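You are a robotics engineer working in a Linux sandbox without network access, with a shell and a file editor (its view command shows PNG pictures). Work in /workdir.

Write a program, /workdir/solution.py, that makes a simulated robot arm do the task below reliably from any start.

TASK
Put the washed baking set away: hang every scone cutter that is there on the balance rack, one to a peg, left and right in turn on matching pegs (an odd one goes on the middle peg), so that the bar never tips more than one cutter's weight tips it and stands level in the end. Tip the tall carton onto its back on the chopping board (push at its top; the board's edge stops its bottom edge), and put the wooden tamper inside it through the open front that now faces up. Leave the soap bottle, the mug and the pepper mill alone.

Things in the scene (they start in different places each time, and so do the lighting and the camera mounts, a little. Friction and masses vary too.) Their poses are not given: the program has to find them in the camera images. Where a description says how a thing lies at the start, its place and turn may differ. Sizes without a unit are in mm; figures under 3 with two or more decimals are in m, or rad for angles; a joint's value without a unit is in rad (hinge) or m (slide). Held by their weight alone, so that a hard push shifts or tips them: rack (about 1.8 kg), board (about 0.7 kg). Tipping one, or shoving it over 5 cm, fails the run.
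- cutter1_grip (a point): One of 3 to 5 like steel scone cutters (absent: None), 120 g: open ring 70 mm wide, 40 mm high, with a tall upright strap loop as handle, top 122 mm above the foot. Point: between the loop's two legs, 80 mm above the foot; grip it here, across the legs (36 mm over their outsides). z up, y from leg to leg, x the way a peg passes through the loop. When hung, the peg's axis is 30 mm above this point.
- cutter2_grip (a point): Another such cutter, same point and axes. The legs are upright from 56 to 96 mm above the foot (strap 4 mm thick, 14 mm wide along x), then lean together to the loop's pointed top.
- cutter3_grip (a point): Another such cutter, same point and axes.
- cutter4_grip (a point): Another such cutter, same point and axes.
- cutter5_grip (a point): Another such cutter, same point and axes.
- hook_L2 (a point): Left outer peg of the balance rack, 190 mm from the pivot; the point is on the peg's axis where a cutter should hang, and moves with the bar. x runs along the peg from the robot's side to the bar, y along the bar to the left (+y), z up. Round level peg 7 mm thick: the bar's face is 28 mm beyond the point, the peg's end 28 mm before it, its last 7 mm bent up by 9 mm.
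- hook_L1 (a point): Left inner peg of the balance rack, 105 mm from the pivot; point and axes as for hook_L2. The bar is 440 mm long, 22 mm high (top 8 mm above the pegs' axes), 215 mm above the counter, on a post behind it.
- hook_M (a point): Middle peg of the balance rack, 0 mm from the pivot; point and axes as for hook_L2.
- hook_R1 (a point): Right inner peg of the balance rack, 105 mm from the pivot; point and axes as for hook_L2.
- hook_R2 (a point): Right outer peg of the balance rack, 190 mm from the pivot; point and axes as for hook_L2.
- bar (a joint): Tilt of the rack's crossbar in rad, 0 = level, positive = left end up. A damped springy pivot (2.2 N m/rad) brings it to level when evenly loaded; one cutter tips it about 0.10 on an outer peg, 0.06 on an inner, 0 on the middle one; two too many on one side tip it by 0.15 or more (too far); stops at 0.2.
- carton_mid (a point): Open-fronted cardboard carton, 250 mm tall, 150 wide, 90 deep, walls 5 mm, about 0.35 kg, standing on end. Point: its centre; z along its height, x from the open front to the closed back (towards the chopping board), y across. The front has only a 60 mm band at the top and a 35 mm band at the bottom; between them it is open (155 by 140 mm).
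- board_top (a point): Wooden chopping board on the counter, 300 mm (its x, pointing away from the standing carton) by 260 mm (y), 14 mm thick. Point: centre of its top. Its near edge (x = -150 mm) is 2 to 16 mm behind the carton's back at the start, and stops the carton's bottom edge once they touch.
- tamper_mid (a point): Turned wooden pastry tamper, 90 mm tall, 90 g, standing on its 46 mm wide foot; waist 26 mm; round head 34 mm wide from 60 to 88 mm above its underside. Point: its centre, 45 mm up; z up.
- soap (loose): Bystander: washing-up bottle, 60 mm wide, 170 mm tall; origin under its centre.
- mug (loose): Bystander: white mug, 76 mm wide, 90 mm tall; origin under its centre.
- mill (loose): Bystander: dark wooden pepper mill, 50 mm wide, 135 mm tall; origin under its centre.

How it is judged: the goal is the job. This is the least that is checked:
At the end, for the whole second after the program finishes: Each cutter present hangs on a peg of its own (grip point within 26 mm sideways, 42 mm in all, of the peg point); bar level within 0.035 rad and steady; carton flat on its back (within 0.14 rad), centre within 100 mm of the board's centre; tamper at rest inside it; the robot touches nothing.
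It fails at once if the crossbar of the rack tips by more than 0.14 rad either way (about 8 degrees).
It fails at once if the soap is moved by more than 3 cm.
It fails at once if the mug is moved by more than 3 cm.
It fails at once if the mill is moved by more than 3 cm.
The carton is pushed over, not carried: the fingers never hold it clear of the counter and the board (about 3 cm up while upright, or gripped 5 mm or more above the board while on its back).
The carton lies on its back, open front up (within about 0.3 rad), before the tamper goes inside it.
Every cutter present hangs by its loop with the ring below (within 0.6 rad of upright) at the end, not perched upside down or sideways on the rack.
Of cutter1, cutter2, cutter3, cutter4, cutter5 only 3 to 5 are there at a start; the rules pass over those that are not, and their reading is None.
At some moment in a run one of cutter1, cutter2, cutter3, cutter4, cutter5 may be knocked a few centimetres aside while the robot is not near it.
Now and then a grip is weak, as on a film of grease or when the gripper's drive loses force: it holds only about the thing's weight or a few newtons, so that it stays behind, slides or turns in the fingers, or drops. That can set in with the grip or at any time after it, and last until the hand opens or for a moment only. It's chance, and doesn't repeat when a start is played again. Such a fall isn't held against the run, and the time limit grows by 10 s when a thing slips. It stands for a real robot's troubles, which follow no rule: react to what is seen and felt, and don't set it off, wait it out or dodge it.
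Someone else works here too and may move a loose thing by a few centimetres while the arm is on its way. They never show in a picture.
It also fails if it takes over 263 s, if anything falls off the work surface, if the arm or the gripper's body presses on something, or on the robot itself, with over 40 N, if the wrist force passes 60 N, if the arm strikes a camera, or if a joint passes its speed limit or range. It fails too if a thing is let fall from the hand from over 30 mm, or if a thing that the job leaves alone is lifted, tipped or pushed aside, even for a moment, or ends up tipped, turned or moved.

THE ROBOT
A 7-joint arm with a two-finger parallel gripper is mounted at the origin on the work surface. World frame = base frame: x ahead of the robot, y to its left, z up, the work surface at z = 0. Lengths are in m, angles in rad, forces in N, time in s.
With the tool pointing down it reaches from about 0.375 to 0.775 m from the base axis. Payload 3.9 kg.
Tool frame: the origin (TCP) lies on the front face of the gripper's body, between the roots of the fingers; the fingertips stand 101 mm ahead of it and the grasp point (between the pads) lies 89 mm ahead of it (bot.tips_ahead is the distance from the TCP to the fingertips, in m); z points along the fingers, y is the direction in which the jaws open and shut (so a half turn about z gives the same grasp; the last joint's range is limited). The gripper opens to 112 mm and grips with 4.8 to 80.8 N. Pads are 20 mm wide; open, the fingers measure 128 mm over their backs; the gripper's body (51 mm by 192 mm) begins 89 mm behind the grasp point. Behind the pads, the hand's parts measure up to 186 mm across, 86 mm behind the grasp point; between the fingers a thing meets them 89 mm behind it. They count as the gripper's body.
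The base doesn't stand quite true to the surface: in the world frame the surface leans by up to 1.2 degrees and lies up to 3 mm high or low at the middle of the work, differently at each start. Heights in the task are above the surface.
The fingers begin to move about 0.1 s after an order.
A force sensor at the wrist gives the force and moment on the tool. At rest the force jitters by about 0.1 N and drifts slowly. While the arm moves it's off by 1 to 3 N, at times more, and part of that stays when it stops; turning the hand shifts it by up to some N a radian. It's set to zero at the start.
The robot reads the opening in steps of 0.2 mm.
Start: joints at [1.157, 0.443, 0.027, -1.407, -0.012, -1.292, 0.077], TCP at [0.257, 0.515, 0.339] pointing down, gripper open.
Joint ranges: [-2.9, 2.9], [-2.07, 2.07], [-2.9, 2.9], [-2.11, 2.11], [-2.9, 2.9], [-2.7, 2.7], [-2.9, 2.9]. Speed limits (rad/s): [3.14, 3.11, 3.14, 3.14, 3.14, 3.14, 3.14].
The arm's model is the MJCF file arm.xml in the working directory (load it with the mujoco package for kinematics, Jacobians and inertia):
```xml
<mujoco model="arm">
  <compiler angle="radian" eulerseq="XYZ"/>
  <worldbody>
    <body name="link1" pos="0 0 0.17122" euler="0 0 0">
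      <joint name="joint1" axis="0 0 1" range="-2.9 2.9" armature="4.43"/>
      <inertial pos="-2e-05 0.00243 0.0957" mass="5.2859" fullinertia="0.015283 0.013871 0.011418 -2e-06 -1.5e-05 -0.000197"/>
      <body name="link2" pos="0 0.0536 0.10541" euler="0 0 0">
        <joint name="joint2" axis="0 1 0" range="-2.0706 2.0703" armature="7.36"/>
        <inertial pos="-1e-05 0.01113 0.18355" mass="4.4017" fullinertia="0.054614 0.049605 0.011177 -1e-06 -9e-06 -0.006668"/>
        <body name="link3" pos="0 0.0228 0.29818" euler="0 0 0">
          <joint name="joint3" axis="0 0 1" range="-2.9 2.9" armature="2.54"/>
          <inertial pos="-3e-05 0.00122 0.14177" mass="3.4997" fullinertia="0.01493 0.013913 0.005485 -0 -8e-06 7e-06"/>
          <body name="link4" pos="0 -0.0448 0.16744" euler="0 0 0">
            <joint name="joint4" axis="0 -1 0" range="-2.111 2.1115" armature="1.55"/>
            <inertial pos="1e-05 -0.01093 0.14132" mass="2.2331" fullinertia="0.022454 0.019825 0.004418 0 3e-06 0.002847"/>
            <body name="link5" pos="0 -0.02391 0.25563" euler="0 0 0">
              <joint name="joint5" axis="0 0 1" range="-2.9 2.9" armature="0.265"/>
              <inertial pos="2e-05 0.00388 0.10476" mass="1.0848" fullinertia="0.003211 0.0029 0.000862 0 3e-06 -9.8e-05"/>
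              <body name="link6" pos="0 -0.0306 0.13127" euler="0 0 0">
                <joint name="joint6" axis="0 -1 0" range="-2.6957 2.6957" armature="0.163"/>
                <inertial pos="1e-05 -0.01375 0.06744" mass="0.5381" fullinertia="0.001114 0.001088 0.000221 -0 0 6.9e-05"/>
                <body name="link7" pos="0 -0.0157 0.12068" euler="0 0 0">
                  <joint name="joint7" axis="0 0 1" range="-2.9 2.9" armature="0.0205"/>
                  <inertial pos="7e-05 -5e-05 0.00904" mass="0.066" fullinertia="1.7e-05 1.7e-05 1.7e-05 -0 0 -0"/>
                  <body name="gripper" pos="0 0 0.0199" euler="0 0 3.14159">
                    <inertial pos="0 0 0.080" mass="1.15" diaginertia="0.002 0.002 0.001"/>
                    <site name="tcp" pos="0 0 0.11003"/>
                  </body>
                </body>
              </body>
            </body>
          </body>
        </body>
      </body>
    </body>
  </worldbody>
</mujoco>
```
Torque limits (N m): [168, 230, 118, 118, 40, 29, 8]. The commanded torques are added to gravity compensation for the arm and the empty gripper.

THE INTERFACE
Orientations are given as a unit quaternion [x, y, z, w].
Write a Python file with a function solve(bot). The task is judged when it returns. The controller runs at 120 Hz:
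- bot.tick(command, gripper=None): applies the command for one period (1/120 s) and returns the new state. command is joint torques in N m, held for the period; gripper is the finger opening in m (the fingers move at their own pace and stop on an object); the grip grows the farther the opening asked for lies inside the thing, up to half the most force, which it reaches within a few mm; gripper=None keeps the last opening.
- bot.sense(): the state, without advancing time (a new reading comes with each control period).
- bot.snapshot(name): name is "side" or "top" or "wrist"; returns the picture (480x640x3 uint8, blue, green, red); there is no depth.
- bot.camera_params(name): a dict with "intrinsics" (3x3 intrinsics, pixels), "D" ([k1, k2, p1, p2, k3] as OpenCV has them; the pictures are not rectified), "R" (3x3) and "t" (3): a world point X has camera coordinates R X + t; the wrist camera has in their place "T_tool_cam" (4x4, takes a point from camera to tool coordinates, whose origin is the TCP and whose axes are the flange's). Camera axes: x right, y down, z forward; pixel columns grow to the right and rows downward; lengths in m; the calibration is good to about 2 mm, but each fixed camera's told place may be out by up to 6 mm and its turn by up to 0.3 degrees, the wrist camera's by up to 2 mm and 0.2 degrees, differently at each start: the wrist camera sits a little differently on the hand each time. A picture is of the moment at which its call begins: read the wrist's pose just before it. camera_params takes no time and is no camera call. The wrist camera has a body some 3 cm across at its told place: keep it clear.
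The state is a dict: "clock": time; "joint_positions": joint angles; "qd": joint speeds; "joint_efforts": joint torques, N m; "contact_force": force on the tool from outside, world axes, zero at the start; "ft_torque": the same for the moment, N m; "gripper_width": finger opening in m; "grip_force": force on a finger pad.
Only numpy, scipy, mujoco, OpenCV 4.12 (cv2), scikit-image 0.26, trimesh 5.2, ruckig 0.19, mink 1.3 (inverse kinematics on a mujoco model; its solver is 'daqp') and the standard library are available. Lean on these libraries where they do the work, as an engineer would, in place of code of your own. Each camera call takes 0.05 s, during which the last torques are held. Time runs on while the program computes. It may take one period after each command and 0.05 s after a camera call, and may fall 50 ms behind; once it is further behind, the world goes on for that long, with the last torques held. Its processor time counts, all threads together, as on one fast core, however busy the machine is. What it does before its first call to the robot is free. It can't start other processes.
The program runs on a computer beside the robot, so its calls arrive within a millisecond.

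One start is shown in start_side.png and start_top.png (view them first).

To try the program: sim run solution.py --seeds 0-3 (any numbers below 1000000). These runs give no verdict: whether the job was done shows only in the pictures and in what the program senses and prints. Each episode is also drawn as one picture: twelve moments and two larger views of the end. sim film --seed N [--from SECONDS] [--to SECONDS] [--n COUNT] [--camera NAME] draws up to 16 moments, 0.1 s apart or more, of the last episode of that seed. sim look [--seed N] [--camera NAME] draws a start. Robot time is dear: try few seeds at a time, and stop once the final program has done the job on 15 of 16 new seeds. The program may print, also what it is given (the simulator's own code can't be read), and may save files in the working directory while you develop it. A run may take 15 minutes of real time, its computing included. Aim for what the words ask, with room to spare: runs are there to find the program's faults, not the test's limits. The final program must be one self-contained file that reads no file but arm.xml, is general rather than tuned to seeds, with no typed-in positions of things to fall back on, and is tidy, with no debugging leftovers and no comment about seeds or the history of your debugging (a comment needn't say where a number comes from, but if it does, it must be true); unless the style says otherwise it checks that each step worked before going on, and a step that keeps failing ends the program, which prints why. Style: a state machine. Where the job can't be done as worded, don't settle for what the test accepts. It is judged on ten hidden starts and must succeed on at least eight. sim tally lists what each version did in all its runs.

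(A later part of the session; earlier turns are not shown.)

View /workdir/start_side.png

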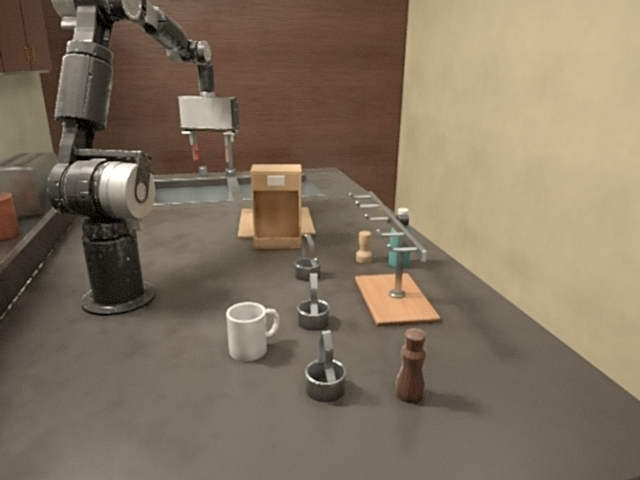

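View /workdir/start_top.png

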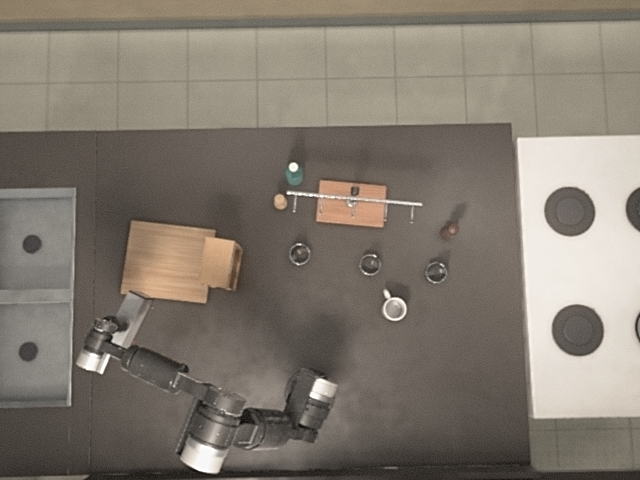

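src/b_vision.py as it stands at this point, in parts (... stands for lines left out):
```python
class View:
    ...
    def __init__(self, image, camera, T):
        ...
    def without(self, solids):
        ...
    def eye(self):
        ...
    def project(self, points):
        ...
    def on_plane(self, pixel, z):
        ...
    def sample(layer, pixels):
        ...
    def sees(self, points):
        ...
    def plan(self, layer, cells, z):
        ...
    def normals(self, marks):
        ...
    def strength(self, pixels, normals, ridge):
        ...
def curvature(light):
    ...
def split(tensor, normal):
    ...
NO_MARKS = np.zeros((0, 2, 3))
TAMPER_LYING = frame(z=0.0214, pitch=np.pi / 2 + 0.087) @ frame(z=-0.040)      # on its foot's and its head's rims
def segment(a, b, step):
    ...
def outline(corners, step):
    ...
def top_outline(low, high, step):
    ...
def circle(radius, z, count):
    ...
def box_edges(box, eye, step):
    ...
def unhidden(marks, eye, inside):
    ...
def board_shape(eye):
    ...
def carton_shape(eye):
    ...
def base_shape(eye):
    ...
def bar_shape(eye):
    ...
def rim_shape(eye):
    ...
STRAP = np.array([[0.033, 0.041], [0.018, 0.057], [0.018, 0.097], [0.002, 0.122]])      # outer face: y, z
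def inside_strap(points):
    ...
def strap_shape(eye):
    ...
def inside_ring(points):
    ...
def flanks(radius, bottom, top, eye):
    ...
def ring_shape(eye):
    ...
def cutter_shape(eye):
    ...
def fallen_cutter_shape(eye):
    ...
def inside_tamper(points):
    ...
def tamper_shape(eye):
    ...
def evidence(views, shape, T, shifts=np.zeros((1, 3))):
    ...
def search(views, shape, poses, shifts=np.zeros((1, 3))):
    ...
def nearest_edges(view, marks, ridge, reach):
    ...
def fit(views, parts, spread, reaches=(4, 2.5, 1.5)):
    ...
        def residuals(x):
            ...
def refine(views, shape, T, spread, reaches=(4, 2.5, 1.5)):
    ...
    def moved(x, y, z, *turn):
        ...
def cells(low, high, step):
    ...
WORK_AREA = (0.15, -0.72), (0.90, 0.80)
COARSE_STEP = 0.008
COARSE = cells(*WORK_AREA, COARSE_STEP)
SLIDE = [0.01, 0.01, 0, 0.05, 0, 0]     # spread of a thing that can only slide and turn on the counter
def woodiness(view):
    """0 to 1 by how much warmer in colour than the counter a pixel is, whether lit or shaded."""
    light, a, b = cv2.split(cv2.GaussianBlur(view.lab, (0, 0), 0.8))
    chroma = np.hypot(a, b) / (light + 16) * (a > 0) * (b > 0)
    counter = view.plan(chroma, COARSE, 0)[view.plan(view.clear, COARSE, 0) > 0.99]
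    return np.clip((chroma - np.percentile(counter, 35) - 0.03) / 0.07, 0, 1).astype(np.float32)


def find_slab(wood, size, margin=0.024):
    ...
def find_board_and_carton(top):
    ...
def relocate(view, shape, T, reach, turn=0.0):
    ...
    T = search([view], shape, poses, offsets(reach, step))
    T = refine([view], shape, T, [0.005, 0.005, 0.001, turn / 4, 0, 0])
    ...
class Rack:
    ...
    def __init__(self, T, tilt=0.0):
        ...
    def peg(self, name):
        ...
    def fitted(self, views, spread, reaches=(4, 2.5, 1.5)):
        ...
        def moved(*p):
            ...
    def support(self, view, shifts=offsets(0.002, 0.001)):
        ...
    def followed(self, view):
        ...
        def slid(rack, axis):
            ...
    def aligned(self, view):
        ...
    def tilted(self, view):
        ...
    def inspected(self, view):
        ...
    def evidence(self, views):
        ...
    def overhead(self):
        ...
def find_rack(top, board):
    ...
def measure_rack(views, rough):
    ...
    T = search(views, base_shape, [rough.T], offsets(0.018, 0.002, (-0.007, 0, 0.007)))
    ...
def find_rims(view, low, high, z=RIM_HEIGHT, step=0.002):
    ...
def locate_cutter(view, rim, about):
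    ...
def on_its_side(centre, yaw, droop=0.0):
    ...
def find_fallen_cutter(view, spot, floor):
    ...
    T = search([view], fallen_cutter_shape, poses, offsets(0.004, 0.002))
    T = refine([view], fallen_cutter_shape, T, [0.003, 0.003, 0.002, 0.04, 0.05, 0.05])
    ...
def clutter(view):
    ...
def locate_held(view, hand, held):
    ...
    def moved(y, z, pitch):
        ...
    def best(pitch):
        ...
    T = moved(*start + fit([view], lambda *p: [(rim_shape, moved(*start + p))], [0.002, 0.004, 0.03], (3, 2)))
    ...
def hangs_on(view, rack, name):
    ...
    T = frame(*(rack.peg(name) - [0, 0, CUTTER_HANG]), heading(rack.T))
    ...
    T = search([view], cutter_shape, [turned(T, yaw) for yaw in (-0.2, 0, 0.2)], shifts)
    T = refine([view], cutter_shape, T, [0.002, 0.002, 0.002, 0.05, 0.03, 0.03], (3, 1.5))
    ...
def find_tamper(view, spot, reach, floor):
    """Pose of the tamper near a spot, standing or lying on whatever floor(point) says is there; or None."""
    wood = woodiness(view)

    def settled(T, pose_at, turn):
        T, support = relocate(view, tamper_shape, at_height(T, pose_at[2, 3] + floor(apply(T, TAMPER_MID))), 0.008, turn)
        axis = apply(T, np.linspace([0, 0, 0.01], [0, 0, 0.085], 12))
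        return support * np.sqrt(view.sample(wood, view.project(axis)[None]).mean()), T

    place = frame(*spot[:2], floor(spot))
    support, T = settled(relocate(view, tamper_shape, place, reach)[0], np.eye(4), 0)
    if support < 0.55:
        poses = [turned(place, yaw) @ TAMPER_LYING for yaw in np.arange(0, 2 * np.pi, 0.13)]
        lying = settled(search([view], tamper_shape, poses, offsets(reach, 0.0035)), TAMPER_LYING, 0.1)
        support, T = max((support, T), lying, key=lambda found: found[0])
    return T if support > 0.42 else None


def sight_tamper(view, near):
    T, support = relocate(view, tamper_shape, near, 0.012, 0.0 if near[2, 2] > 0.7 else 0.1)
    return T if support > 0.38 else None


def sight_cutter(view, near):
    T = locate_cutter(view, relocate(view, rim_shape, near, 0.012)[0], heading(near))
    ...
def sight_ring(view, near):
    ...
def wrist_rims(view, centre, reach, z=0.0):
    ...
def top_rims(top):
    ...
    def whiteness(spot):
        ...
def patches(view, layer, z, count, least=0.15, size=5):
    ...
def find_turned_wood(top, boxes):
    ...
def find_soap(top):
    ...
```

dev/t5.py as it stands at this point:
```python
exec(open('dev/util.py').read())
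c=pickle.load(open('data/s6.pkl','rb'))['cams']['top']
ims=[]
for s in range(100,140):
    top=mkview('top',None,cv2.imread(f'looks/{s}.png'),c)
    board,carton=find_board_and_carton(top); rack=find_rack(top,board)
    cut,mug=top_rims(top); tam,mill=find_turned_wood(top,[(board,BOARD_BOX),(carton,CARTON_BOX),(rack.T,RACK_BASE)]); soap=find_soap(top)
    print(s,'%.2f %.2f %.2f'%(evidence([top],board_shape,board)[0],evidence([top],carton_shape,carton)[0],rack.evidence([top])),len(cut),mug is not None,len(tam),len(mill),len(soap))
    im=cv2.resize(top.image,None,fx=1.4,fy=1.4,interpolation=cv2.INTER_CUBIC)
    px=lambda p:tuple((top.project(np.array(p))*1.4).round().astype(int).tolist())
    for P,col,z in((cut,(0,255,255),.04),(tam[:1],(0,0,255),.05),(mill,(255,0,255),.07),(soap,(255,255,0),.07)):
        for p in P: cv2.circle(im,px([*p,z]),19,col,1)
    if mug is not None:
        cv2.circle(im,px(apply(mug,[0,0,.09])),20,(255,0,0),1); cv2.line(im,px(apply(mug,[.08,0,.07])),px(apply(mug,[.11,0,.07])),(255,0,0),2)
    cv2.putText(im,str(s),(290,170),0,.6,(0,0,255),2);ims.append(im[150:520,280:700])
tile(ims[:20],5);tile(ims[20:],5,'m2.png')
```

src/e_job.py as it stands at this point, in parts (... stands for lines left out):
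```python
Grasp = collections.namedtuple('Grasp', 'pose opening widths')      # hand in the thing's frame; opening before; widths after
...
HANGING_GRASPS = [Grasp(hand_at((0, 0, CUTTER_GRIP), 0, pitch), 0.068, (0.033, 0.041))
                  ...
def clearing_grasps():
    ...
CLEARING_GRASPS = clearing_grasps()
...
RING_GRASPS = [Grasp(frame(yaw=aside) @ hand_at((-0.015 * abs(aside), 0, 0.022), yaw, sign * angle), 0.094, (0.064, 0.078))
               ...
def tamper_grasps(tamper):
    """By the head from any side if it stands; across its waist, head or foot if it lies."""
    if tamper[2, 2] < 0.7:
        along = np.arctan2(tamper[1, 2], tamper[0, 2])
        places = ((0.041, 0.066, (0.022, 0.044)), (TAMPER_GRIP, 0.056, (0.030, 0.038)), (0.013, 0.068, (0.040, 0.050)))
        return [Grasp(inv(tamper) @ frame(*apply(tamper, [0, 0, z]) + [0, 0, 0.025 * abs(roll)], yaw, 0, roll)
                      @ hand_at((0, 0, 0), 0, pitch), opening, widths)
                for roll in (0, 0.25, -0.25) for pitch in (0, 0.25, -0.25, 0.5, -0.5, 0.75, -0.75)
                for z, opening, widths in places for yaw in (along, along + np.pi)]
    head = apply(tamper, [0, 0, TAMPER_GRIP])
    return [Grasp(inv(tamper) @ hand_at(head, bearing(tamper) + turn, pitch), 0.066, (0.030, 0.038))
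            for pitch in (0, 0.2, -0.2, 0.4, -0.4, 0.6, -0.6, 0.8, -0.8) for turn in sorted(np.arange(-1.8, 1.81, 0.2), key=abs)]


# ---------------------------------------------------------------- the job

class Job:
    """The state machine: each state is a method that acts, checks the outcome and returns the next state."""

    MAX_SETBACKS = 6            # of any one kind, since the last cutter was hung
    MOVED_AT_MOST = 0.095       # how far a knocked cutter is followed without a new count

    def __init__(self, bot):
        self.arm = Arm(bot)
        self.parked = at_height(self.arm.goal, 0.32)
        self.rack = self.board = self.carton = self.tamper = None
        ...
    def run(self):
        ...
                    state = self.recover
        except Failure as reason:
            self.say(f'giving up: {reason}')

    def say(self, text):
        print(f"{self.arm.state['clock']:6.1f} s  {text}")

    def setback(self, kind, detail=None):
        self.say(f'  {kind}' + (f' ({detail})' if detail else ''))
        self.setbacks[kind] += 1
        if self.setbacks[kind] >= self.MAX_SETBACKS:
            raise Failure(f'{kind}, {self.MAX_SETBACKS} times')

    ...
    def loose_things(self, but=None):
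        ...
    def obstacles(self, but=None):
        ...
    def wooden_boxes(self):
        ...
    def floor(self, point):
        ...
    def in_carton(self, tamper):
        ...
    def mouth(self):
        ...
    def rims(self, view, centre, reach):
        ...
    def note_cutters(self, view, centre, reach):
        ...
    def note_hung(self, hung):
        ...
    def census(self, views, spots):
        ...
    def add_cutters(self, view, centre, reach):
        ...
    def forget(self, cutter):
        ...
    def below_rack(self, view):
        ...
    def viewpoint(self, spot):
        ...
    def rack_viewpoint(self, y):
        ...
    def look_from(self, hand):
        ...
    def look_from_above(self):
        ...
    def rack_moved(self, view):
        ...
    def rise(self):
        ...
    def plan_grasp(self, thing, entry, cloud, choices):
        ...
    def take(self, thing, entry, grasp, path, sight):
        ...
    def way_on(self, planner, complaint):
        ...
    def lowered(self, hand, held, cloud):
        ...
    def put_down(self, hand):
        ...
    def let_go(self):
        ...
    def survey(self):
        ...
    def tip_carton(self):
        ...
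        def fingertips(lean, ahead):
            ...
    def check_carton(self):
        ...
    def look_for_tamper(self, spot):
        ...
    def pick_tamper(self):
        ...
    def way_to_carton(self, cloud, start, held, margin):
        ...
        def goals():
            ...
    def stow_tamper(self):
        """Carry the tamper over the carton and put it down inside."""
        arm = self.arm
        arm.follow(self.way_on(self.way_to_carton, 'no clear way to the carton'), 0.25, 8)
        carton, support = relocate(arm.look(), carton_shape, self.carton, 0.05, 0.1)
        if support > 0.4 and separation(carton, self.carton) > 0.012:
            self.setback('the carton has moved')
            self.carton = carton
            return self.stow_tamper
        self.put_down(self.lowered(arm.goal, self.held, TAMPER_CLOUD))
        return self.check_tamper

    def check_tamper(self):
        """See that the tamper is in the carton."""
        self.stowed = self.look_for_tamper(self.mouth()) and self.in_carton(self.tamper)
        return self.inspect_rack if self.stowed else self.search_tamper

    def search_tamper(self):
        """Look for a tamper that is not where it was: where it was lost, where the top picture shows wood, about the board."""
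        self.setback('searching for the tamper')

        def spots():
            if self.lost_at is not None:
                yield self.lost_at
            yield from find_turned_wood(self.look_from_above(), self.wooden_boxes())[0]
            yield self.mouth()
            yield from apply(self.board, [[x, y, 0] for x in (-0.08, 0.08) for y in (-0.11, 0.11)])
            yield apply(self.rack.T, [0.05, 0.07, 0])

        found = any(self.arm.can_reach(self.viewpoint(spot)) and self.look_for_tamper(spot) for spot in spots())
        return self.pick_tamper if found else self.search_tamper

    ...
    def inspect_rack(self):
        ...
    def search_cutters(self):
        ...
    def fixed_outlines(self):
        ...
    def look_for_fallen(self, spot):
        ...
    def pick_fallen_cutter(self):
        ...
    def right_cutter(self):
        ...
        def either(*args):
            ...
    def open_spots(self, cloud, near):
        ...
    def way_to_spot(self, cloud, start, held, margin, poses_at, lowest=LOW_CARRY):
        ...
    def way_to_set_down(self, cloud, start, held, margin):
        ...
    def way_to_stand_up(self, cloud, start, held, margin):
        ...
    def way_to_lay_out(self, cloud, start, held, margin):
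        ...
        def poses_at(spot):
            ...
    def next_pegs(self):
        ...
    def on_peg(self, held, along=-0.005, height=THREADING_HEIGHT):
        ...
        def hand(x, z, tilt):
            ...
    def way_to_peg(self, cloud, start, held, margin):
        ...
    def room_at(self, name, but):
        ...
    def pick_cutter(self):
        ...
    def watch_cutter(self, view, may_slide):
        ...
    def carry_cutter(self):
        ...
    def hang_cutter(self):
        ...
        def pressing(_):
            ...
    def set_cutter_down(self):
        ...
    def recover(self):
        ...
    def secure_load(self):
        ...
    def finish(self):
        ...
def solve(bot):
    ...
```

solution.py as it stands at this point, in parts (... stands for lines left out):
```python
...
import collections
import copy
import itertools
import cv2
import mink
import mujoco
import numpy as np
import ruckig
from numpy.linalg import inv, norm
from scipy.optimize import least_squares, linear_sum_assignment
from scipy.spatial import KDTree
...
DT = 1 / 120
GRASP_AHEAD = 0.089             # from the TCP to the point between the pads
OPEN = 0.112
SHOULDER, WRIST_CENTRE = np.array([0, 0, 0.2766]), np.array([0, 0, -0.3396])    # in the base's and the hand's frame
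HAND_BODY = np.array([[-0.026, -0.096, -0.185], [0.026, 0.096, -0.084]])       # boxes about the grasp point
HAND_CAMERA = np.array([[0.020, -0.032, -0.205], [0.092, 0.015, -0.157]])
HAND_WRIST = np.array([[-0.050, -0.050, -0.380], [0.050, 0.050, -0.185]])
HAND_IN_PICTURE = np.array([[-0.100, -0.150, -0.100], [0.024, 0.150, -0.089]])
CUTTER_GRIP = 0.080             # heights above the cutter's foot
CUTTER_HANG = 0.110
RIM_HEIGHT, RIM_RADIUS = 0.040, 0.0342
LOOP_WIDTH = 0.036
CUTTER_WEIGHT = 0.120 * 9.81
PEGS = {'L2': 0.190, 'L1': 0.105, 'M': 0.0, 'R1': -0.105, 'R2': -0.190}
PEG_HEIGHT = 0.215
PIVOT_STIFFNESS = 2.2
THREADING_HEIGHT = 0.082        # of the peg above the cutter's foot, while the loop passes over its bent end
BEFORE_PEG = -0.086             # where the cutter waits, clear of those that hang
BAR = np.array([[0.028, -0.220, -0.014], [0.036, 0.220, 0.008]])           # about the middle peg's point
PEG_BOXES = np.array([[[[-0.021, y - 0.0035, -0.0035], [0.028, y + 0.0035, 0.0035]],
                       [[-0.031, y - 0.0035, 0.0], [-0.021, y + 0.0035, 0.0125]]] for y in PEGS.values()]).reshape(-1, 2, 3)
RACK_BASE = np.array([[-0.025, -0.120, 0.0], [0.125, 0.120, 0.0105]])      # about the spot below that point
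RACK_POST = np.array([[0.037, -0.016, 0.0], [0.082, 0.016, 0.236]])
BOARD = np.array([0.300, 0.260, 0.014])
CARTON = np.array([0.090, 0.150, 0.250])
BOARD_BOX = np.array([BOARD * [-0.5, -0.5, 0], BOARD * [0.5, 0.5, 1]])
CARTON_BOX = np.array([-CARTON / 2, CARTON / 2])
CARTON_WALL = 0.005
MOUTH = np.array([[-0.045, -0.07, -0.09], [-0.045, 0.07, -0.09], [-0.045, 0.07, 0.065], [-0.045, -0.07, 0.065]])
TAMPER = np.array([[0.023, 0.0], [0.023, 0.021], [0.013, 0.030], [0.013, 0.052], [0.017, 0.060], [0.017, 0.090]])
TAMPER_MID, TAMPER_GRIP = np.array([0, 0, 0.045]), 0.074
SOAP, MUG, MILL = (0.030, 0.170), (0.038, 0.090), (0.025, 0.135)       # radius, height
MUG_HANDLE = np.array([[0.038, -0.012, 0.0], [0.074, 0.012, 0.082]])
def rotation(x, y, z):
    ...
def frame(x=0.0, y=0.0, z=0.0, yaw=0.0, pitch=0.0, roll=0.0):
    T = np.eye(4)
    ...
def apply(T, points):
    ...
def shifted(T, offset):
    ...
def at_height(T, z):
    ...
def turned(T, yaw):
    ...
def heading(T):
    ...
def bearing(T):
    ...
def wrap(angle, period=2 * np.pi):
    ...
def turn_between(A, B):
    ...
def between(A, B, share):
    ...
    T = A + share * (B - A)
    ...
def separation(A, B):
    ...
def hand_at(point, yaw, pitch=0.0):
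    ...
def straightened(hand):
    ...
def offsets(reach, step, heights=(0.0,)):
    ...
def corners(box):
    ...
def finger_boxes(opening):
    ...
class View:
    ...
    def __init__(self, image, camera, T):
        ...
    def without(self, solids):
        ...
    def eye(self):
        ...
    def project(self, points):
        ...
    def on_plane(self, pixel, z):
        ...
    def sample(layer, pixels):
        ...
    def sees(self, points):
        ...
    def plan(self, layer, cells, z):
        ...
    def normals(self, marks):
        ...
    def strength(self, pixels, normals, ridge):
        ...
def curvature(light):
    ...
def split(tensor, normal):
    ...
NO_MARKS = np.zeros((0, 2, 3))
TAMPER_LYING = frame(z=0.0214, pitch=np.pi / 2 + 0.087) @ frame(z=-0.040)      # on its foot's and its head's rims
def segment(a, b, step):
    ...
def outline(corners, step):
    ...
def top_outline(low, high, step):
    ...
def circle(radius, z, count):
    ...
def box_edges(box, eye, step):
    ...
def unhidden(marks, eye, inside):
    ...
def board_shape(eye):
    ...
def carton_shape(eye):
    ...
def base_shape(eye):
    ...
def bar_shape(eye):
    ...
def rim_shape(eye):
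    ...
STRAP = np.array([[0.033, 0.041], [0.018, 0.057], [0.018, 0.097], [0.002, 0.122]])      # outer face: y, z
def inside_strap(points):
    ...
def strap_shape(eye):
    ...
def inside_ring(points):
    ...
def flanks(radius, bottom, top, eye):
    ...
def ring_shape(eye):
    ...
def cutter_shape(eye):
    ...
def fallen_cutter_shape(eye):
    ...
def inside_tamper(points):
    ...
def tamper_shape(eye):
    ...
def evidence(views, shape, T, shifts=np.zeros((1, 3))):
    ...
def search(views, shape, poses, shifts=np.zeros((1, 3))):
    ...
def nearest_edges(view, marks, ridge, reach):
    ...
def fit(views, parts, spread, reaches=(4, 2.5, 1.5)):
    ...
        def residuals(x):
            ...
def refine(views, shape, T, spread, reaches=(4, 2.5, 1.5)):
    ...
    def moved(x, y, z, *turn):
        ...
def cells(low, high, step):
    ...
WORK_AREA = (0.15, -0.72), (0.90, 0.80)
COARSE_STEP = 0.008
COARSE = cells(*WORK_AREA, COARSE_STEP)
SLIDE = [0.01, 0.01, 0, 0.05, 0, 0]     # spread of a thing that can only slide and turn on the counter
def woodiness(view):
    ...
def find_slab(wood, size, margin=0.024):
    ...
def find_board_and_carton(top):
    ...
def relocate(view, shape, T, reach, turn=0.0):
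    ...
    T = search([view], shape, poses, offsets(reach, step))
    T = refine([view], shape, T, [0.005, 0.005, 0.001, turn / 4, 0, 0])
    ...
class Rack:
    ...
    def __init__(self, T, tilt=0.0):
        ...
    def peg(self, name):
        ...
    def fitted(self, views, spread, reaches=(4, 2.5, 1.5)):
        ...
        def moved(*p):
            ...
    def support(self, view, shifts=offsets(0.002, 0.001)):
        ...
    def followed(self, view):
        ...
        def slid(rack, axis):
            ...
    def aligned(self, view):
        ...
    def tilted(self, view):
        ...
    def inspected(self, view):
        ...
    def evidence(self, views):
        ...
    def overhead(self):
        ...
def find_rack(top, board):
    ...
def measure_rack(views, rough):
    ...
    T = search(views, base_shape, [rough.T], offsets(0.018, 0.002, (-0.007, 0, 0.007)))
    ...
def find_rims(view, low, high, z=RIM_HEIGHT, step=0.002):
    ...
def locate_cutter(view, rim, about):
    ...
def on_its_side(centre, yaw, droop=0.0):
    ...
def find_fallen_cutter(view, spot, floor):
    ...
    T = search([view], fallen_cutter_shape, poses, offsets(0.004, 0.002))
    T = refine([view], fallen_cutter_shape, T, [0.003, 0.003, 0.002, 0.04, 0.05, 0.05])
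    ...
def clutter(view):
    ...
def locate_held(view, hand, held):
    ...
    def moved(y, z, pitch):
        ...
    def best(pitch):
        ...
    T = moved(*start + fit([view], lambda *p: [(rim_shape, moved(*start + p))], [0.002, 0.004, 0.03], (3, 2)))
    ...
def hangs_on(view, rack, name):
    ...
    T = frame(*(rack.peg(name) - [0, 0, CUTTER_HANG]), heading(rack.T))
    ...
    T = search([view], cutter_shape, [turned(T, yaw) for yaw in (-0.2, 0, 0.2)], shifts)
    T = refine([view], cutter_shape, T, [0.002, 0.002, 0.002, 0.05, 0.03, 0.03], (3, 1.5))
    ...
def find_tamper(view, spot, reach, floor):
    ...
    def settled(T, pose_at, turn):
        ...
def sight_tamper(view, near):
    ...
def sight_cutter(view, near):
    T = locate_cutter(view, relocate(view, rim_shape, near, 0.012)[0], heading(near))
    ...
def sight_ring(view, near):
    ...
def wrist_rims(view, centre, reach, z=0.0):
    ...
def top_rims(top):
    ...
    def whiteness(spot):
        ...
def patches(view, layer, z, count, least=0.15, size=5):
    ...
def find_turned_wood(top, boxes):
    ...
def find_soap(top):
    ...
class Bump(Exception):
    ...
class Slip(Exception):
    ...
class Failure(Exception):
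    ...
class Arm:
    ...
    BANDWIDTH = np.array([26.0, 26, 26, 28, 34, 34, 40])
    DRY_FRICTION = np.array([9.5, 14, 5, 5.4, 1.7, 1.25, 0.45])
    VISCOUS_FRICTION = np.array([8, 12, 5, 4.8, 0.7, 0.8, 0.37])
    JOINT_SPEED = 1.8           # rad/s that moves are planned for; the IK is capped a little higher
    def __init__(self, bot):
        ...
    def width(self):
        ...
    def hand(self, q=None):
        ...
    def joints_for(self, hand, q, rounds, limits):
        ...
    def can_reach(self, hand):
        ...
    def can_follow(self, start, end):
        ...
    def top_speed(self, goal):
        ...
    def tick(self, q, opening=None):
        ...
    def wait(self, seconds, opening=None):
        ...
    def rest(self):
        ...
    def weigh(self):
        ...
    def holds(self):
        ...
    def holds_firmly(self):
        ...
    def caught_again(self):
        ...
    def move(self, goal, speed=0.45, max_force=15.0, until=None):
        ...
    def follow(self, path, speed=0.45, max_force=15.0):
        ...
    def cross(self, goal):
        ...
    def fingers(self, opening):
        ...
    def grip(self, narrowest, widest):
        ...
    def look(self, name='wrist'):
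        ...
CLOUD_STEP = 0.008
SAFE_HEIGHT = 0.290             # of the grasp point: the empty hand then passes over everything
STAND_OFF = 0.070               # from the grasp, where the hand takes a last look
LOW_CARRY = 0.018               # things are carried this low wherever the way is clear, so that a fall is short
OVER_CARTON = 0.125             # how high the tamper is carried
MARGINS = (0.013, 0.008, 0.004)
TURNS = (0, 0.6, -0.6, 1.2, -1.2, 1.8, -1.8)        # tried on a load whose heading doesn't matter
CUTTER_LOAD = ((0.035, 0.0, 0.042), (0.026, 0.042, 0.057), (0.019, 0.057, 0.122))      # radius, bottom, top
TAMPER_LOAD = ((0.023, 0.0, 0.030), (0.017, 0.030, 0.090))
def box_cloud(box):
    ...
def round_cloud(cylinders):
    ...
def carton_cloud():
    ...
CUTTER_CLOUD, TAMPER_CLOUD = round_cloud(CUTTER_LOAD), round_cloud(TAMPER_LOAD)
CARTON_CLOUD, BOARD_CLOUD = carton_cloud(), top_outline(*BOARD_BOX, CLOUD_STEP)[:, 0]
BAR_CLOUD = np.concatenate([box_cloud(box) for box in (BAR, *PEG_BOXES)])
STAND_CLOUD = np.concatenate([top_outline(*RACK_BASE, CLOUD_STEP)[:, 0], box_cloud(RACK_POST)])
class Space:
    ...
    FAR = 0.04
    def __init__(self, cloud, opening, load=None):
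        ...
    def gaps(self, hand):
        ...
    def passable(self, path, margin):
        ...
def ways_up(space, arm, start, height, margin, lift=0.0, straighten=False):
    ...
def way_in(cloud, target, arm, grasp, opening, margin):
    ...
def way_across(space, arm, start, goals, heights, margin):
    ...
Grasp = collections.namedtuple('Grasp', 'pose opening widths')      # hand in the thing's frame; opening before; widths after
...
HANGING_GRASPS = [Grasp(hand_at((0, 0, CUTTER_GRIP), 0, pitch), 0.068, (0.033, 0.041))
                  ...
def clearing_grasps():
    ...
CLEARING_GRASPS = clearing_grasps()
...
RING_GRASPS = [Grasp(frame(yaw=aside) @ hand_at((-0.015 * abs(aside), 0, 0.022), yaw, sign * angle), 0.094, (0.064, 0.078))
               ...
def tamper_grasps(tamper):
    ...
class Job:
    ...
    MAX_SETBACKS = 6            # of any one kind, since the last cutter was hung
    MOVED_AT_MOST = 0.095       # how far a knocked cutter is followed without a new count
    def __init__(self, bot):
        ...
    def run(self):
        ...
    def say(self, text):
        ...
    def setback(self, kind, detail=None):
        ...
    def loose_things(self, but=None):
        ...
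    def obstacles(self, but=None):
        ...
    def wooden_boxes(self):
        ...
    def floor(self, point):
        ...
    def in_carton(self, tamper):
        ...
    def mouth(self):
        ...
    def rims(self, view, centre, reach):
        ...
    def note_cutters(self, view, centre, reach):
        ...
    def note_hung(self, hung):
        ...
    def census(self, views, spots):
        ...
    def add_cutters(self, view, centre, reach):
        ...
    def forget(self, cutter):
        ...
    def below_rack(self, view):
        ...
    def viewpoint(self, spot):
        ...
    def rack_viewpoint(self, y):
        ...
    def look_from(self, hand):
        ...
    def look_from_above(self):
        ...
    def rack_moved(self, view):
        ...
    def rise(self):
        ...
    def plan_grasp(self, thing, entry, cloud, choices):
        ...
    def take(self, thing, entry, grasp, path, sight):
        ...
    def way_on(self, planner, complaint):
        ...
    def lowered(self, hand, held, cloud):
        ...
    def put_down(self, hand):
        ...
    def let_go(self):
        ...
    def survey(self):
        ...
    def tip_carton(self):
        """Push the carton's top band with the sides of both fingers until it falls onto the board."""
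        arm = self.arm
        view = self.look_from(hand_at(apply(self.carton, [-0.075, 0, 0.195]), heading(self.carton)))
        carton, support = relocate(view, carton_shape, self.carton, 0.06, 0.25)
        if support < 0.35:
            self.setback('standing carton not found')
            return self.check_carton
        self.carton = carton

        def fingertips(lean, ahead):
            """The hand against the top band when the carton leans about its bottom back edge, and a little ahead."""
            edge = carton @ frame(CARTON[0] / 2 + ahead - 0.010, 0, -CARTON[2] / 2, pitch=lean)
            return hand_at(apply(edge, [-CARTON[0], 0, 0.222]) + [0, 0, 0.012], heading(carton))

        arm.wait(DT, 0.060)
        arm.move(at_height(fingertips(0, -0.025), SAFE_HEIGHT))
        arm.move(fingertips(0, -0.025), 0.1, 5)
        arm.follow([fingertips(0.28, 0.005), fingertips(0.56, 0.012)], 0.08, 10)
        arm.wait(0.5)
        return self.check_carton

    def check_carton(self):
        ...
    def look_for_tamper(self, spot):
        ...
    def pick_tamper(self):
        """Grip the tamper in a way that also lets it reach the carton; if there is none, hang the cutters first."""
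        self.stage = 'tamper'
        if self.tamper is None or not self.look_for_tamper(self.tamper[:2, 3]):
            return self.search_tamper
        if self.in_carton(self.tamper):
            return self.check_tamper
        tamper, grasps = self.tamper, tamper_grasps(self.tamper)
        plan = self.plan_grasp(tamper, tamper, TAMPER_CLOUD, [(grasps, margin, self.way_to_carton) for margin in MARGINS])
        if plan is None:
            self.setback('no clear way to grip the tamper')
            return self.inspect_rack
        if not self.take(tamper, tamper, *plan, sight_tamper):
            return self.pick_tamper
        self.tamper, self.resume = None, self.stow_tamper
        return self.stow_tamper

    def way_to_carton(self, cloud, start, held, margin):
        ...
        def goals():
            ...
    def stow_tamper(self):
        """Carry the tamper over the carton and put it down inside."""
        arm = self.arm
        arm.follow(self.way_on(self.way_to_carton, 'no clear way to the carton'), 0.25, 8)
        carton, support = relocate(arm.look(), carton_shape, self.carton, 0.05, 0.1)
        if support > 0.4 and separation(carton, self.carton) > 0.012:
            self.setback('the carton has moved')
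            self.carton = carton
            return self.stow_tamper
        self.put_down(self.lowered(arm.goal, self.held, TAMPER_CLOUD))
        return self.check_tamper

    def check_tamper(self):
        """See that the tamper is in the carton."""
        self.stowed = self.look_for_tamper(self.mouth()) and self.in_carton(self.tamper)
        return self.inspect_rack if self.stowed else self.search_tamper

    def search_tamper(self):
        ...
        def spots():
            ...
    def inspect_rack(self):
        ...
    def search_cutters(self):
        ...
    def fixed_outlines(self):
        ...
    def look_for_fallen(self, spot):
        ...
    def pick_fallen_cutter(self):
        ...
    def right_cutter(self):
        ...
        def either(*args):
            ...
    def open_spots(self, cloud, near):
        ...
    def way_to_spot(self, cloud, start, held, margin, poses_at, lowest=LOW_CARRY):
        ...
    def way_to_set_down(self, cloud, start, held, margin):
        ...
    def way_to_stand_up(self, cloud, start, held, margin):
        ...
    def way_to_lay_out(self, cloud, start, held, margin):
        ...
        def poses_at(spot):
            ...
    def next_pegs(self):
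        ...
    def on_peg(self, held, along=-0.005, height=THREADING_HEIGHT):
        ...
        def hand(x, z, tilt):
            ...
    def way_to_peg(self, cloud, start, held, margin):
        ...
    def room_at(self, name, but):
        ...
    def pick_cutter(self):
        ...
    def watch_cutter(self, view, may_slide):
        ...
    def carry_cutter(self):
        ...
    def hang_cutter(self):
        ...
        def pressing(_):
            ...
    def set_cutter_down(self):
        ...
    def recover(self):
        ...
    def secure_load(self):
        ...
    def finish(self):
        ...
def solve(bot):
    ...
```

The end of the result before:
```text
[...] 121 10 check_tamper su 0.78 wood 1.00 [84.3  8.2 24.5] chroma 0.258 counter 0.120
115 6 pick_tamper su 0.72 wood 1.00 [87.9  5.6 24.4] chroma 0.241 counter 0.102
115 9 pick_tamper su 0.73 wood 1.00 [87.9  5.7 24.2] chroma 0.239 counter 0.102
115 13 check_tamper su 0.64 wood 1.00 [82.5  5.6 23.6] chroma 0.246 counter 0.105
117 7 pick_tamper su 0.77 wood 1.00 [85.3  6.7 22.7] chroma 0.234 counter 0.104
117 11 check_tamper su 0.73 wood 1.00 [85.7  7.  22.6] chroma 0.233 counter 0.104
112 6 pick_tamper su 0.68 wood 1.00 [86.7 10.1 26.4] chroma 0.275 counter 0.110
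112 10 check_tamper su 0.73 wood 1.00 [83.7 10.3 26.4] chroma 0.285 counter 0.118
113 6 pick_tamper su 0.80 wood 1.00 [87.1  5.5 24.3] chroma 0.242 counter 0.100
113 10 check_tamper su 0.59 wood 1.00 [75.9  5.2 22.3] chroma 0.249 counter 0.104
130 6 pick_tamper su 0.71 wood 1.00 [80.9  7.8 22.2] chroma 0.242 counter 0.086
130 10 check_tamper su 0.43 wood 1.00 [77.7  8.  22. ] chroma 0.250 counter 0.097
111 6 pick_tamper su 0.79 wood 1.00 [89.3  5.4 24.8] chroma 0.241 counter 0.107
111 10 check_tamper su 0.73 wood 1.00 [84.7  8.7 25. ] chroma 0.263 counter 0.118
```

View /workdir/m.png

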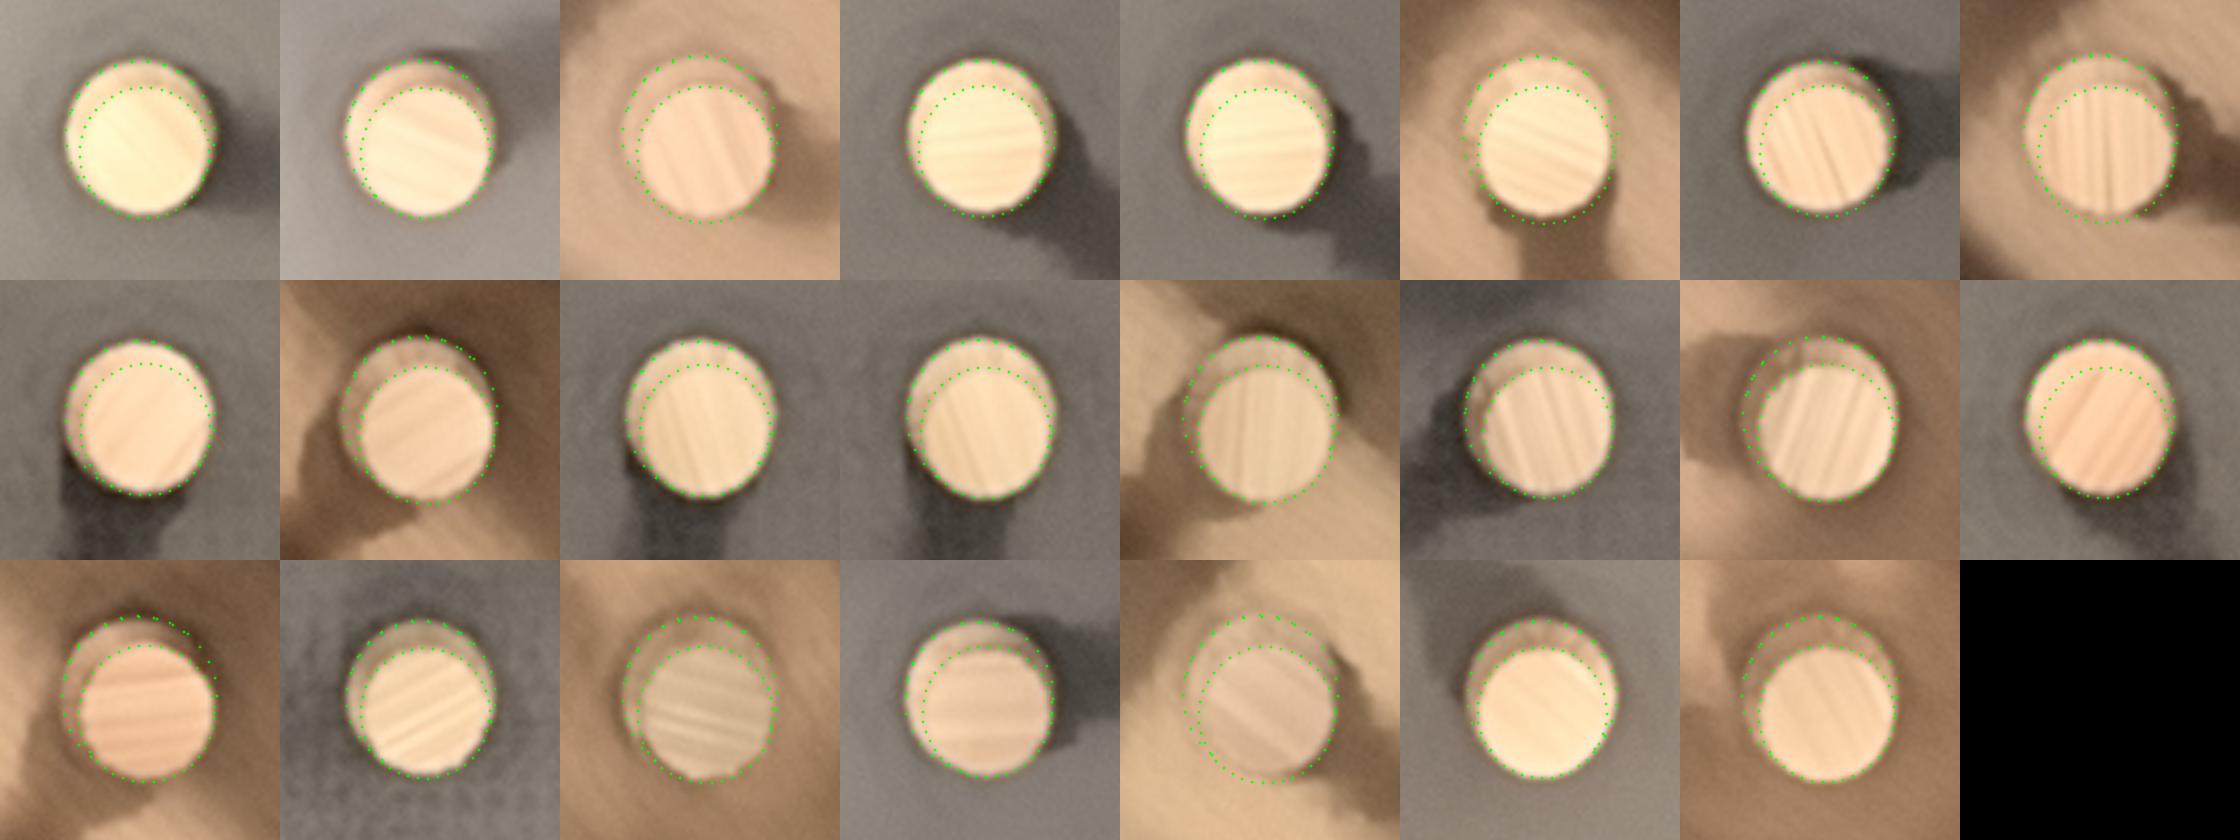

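```bash
cd /workdir && python3 - <<'P'
def sub(f,a,b,n=1):
    s=open(f).read(); assert s.count(a)==n,(f,a,s.count(a)); open(f,'w').write(s.replace(a,b))
sub('src/b_vision.py',"* (a > 0) * (b > 0)","* (a > -0.5 * b) * (b > 0)      # red to yellow, as pale wood is when overexposed")
P
cat > dev/t20.py <<'P'
exec(open('dev/util.py').read())
for s in sys.argv[1:]:
  o=run(s); C=o['shots'][-1]['carton']; out=[]
  t0=min([t for t,n in o['said'] if n=='check_tamper']+[999])
  for k,S in enumerate(o['shots']):
    if S['state'] in('check_carton','check_tamper','stow_tamper') or (S['state']=='search_tamper' and S['n']=='wrist' and k<14):
        v=rview(o,k); spot=apply(C,MOUTH.mean(0)); P=frame(*spot[:2],.019)
        if not v.sees(apply(P,[[0,0,0]]))[0] or S['state']=='stow_tamper': continue
        near=relocate(v,tamper_shape,P,.012)[1]; far=relocate(v,tamper_shape,P,.07)[1]
        poses = [turned(P, yaw) @ TAMPER_LYING for yaw in np.arange(0, 2 * np.pi, 0.13)]
        ly=relocate(v,tamper_shape,search([v], tamper_shape, poses, offsets(.07, 0.0035)),.008,.1)[1]
        out.append('%s %.2f %.2f %.2f'%('FULL' if S['t']>t0 else 'empty',near,far,ly))
  print(s,*out,sep=' | ')
P
python3 dev/t20.py 132 106 114 135 121 115 117 112 113 130 111; python3 dev/t5.py | awk '{print $1,$5,$6,$7,$8,$9}' | tr '\n' ';'
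```

```text
132 | empty 0.05 0.23 0.38 | empty 0.09 0.21 0.29 | empty 0.05 0.23 0.36 | empty 0.08 0.28 0.47 | empty 0.07 0.31 0.41 | empty 0.07 0.20 0.38
106 | empty 0.04 0.21 0.33 | FULL 0.61 0.61 0.32
114 | empty 0.22 0.34 0.42 | FULL 0.66 0.66 0.36
135 | empty 0.13 0.28 0.38 | FULL 0.59 0.59 0.37
121 | empty 0.12 0.24 0.37 | FULL 0.78 0.78 0.28
115 | empty 0.12 0.25 0.30 | FULL 0.64 0.64 0.30
117 | empty 0.10 0.25 0.34 | FULL 0.73 0.73 0.30
112 | empty 0.11 0.24 0.34 | FULL 0.73 0.73 0.28
113 | empty 0.09 0.22 0.32 | FULL 0.59 0.59 0.27
130 | empty 0.15 0.28 0.32 | FULL 0.43 0.43 0.29
111 | empty 0.07 0.22 0.31 | FULL 0.73 0.73 0.31
100 4 True 2 1 1;101 5 True 1 1 1;102 4 True 2 1 1;103 3 True 3 1 1;104 4 True 1 1 1;105 3 True 1 1 1;106 6 True 1 1 1;107 5 True 1 1 1;108 4 True 1 1 1;109 5 True 1 1 1;110 4 True 1 1 1;111 3 True 2 1 1;112 3 True 2 1 1;113 3 True 3 1 1;114 4 True 3 1 1;115 5 True 2 1 1;116 4 True 1 1 1;117 6 True 2 1 1;118 6 True 1 1 1;119 4 True 3 1 1;120 3 True 2 1 1;121 3 True 2 1 1;122 4 True 2 1 1;123 5 True 1 1 1;124 3 True 2 1 1;125 5 True 3 1 1;126 5 True 1 1 1;127 5 True 2 1 1;128 4 True 1 1 1;129 5 True 1 1 1;130 3 True 2 1 1;131 5 True 2 1 1;132 5 True 1 1 1;133 3 True 1 1 1;134 3 True 1 1 1;135 4 True 2 1 1;136 3 True 2 1 1;137 4 True 2 1 1;138 3 True 2 1 1;139 3 True 1 1 1;
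```

```bash
cd /workdir && python3 - <<'P'
def sub(f,a,b,n=1):
    s=open(f).read(); assert s.count(a)==n,(f,a,s.count(a)); open(f,'w').write(s.replace(a,b))
f='src/b_vision.py'
sub(f,"    return T if support > 0.38 else None","    return T if support > 0.31 else None")
sub(f,"    return T if support > 0.42 else None","    return T if support > (0.40 if T[2, 2] > 0.7 else 0.50) else None")
f='src/e_job.py'
sub(f,'''        self.put_down(self.lowered(arm.goal, self.held, TAMPER_CLOUD))
        return self.check_tamper
''','''        down = self.lowered(arm.goal, self.held, TAMPER_CLOUD)
        tamper = down @ self.held
        self.put_down(down)
        self.tamper = tamper
        return self.check_tamper
''')
sub(f,'''        self.stowed = self.look_for_tamper(self.mouth()) and self.in_carton(self.tamper)
''','''        view = self.look_from(self.viewpoint(self.tamper[:2, 3]))
        self.tamper = sight_tamper(view, self.tamper)
        if self.tamper is None:
            self.tamper = find_tamper(view, self.mouth(), 0.07, self.floor)
        self.stowed = self.tamper is not None and self.in_carton(self.tamper)
''')
sub(f,'''        return self.pick_tamper if found else self.search_tamper
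''','''        return self.pick_tamper if found else self.inspect_rack
''')
sub(f,'''        """Look for a tamper that is not where it was: where it was lost, where the top picture shows wood, about the board."""
        self.setback('searching for the tamper')
''','''        """Look for the tamper where it was lost, where the top picture shows wood, and about the board."""
        self.setback('searching for the tamper', limit=4)
''')
sub(f,'''    def setback(self, kind, detail=None):''','''    def setback(self, kind, detail=None, limit=6):
        """Count a thing gone wrong, and give up when the same has gone wrong too often since the last cutter was hung."""''')
sub(f,'''        if self.setbacks[kind] >= self.MAX_SETBACKS:
            raise Failure(f'{kind}, {self.MAX_SETBACKS} times')''','''        if self.setbacks[kind] >= limit:
            raise Failure(f'{kind}, {limit} times')''')
sub(f,"    MAX_SETBACKS = 6            # of any one kind, since the last cutter was hung\n","")
P
cat > dev/t21.py <<'P'
exec(open('dev/util.py').read())
for s,ks in ((120,(12,14,15,19,20,21)),(5,(9,11,12))):
  o=run(s)
  for k in ks:
    S=o['shots'][k]; v=rview(o,k).without(Rack(*S['rack']).overhead()); z=.019 if (s==120 and k>18) else 0
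    T=[x['tamper'] for x in o['shots'][k+1:] if x['tamper'] is not None and x['tamper'][2,2]<.7]
    if not T: T=[S['tamper']]
    P=frame(*apply(T[0],TAMPER_MID)[:2],z)
    poses = [turned(P, yaw) @ TAMPER_LYING for yaw in np.arange(0, 2 * np.pi, 0.13)]
    print(s,k,relocate(v,tamper_shape,search([v], tamper_shape, poses, offsets(.07, 0.0035)),.008,.1)[1])
P
python3 dev/t21.py
```

```text
120 12 0.592702813104752
120 14 0.630103994946961
120 15 0.5891867821369696
120 19 0.5912436389048165
120 20 0.6040942690788059
120 21 0.6295603480907755
5 9 0.6340091358531605
5 11 0.6127543498560325
5 12 0.6592248396439986
```

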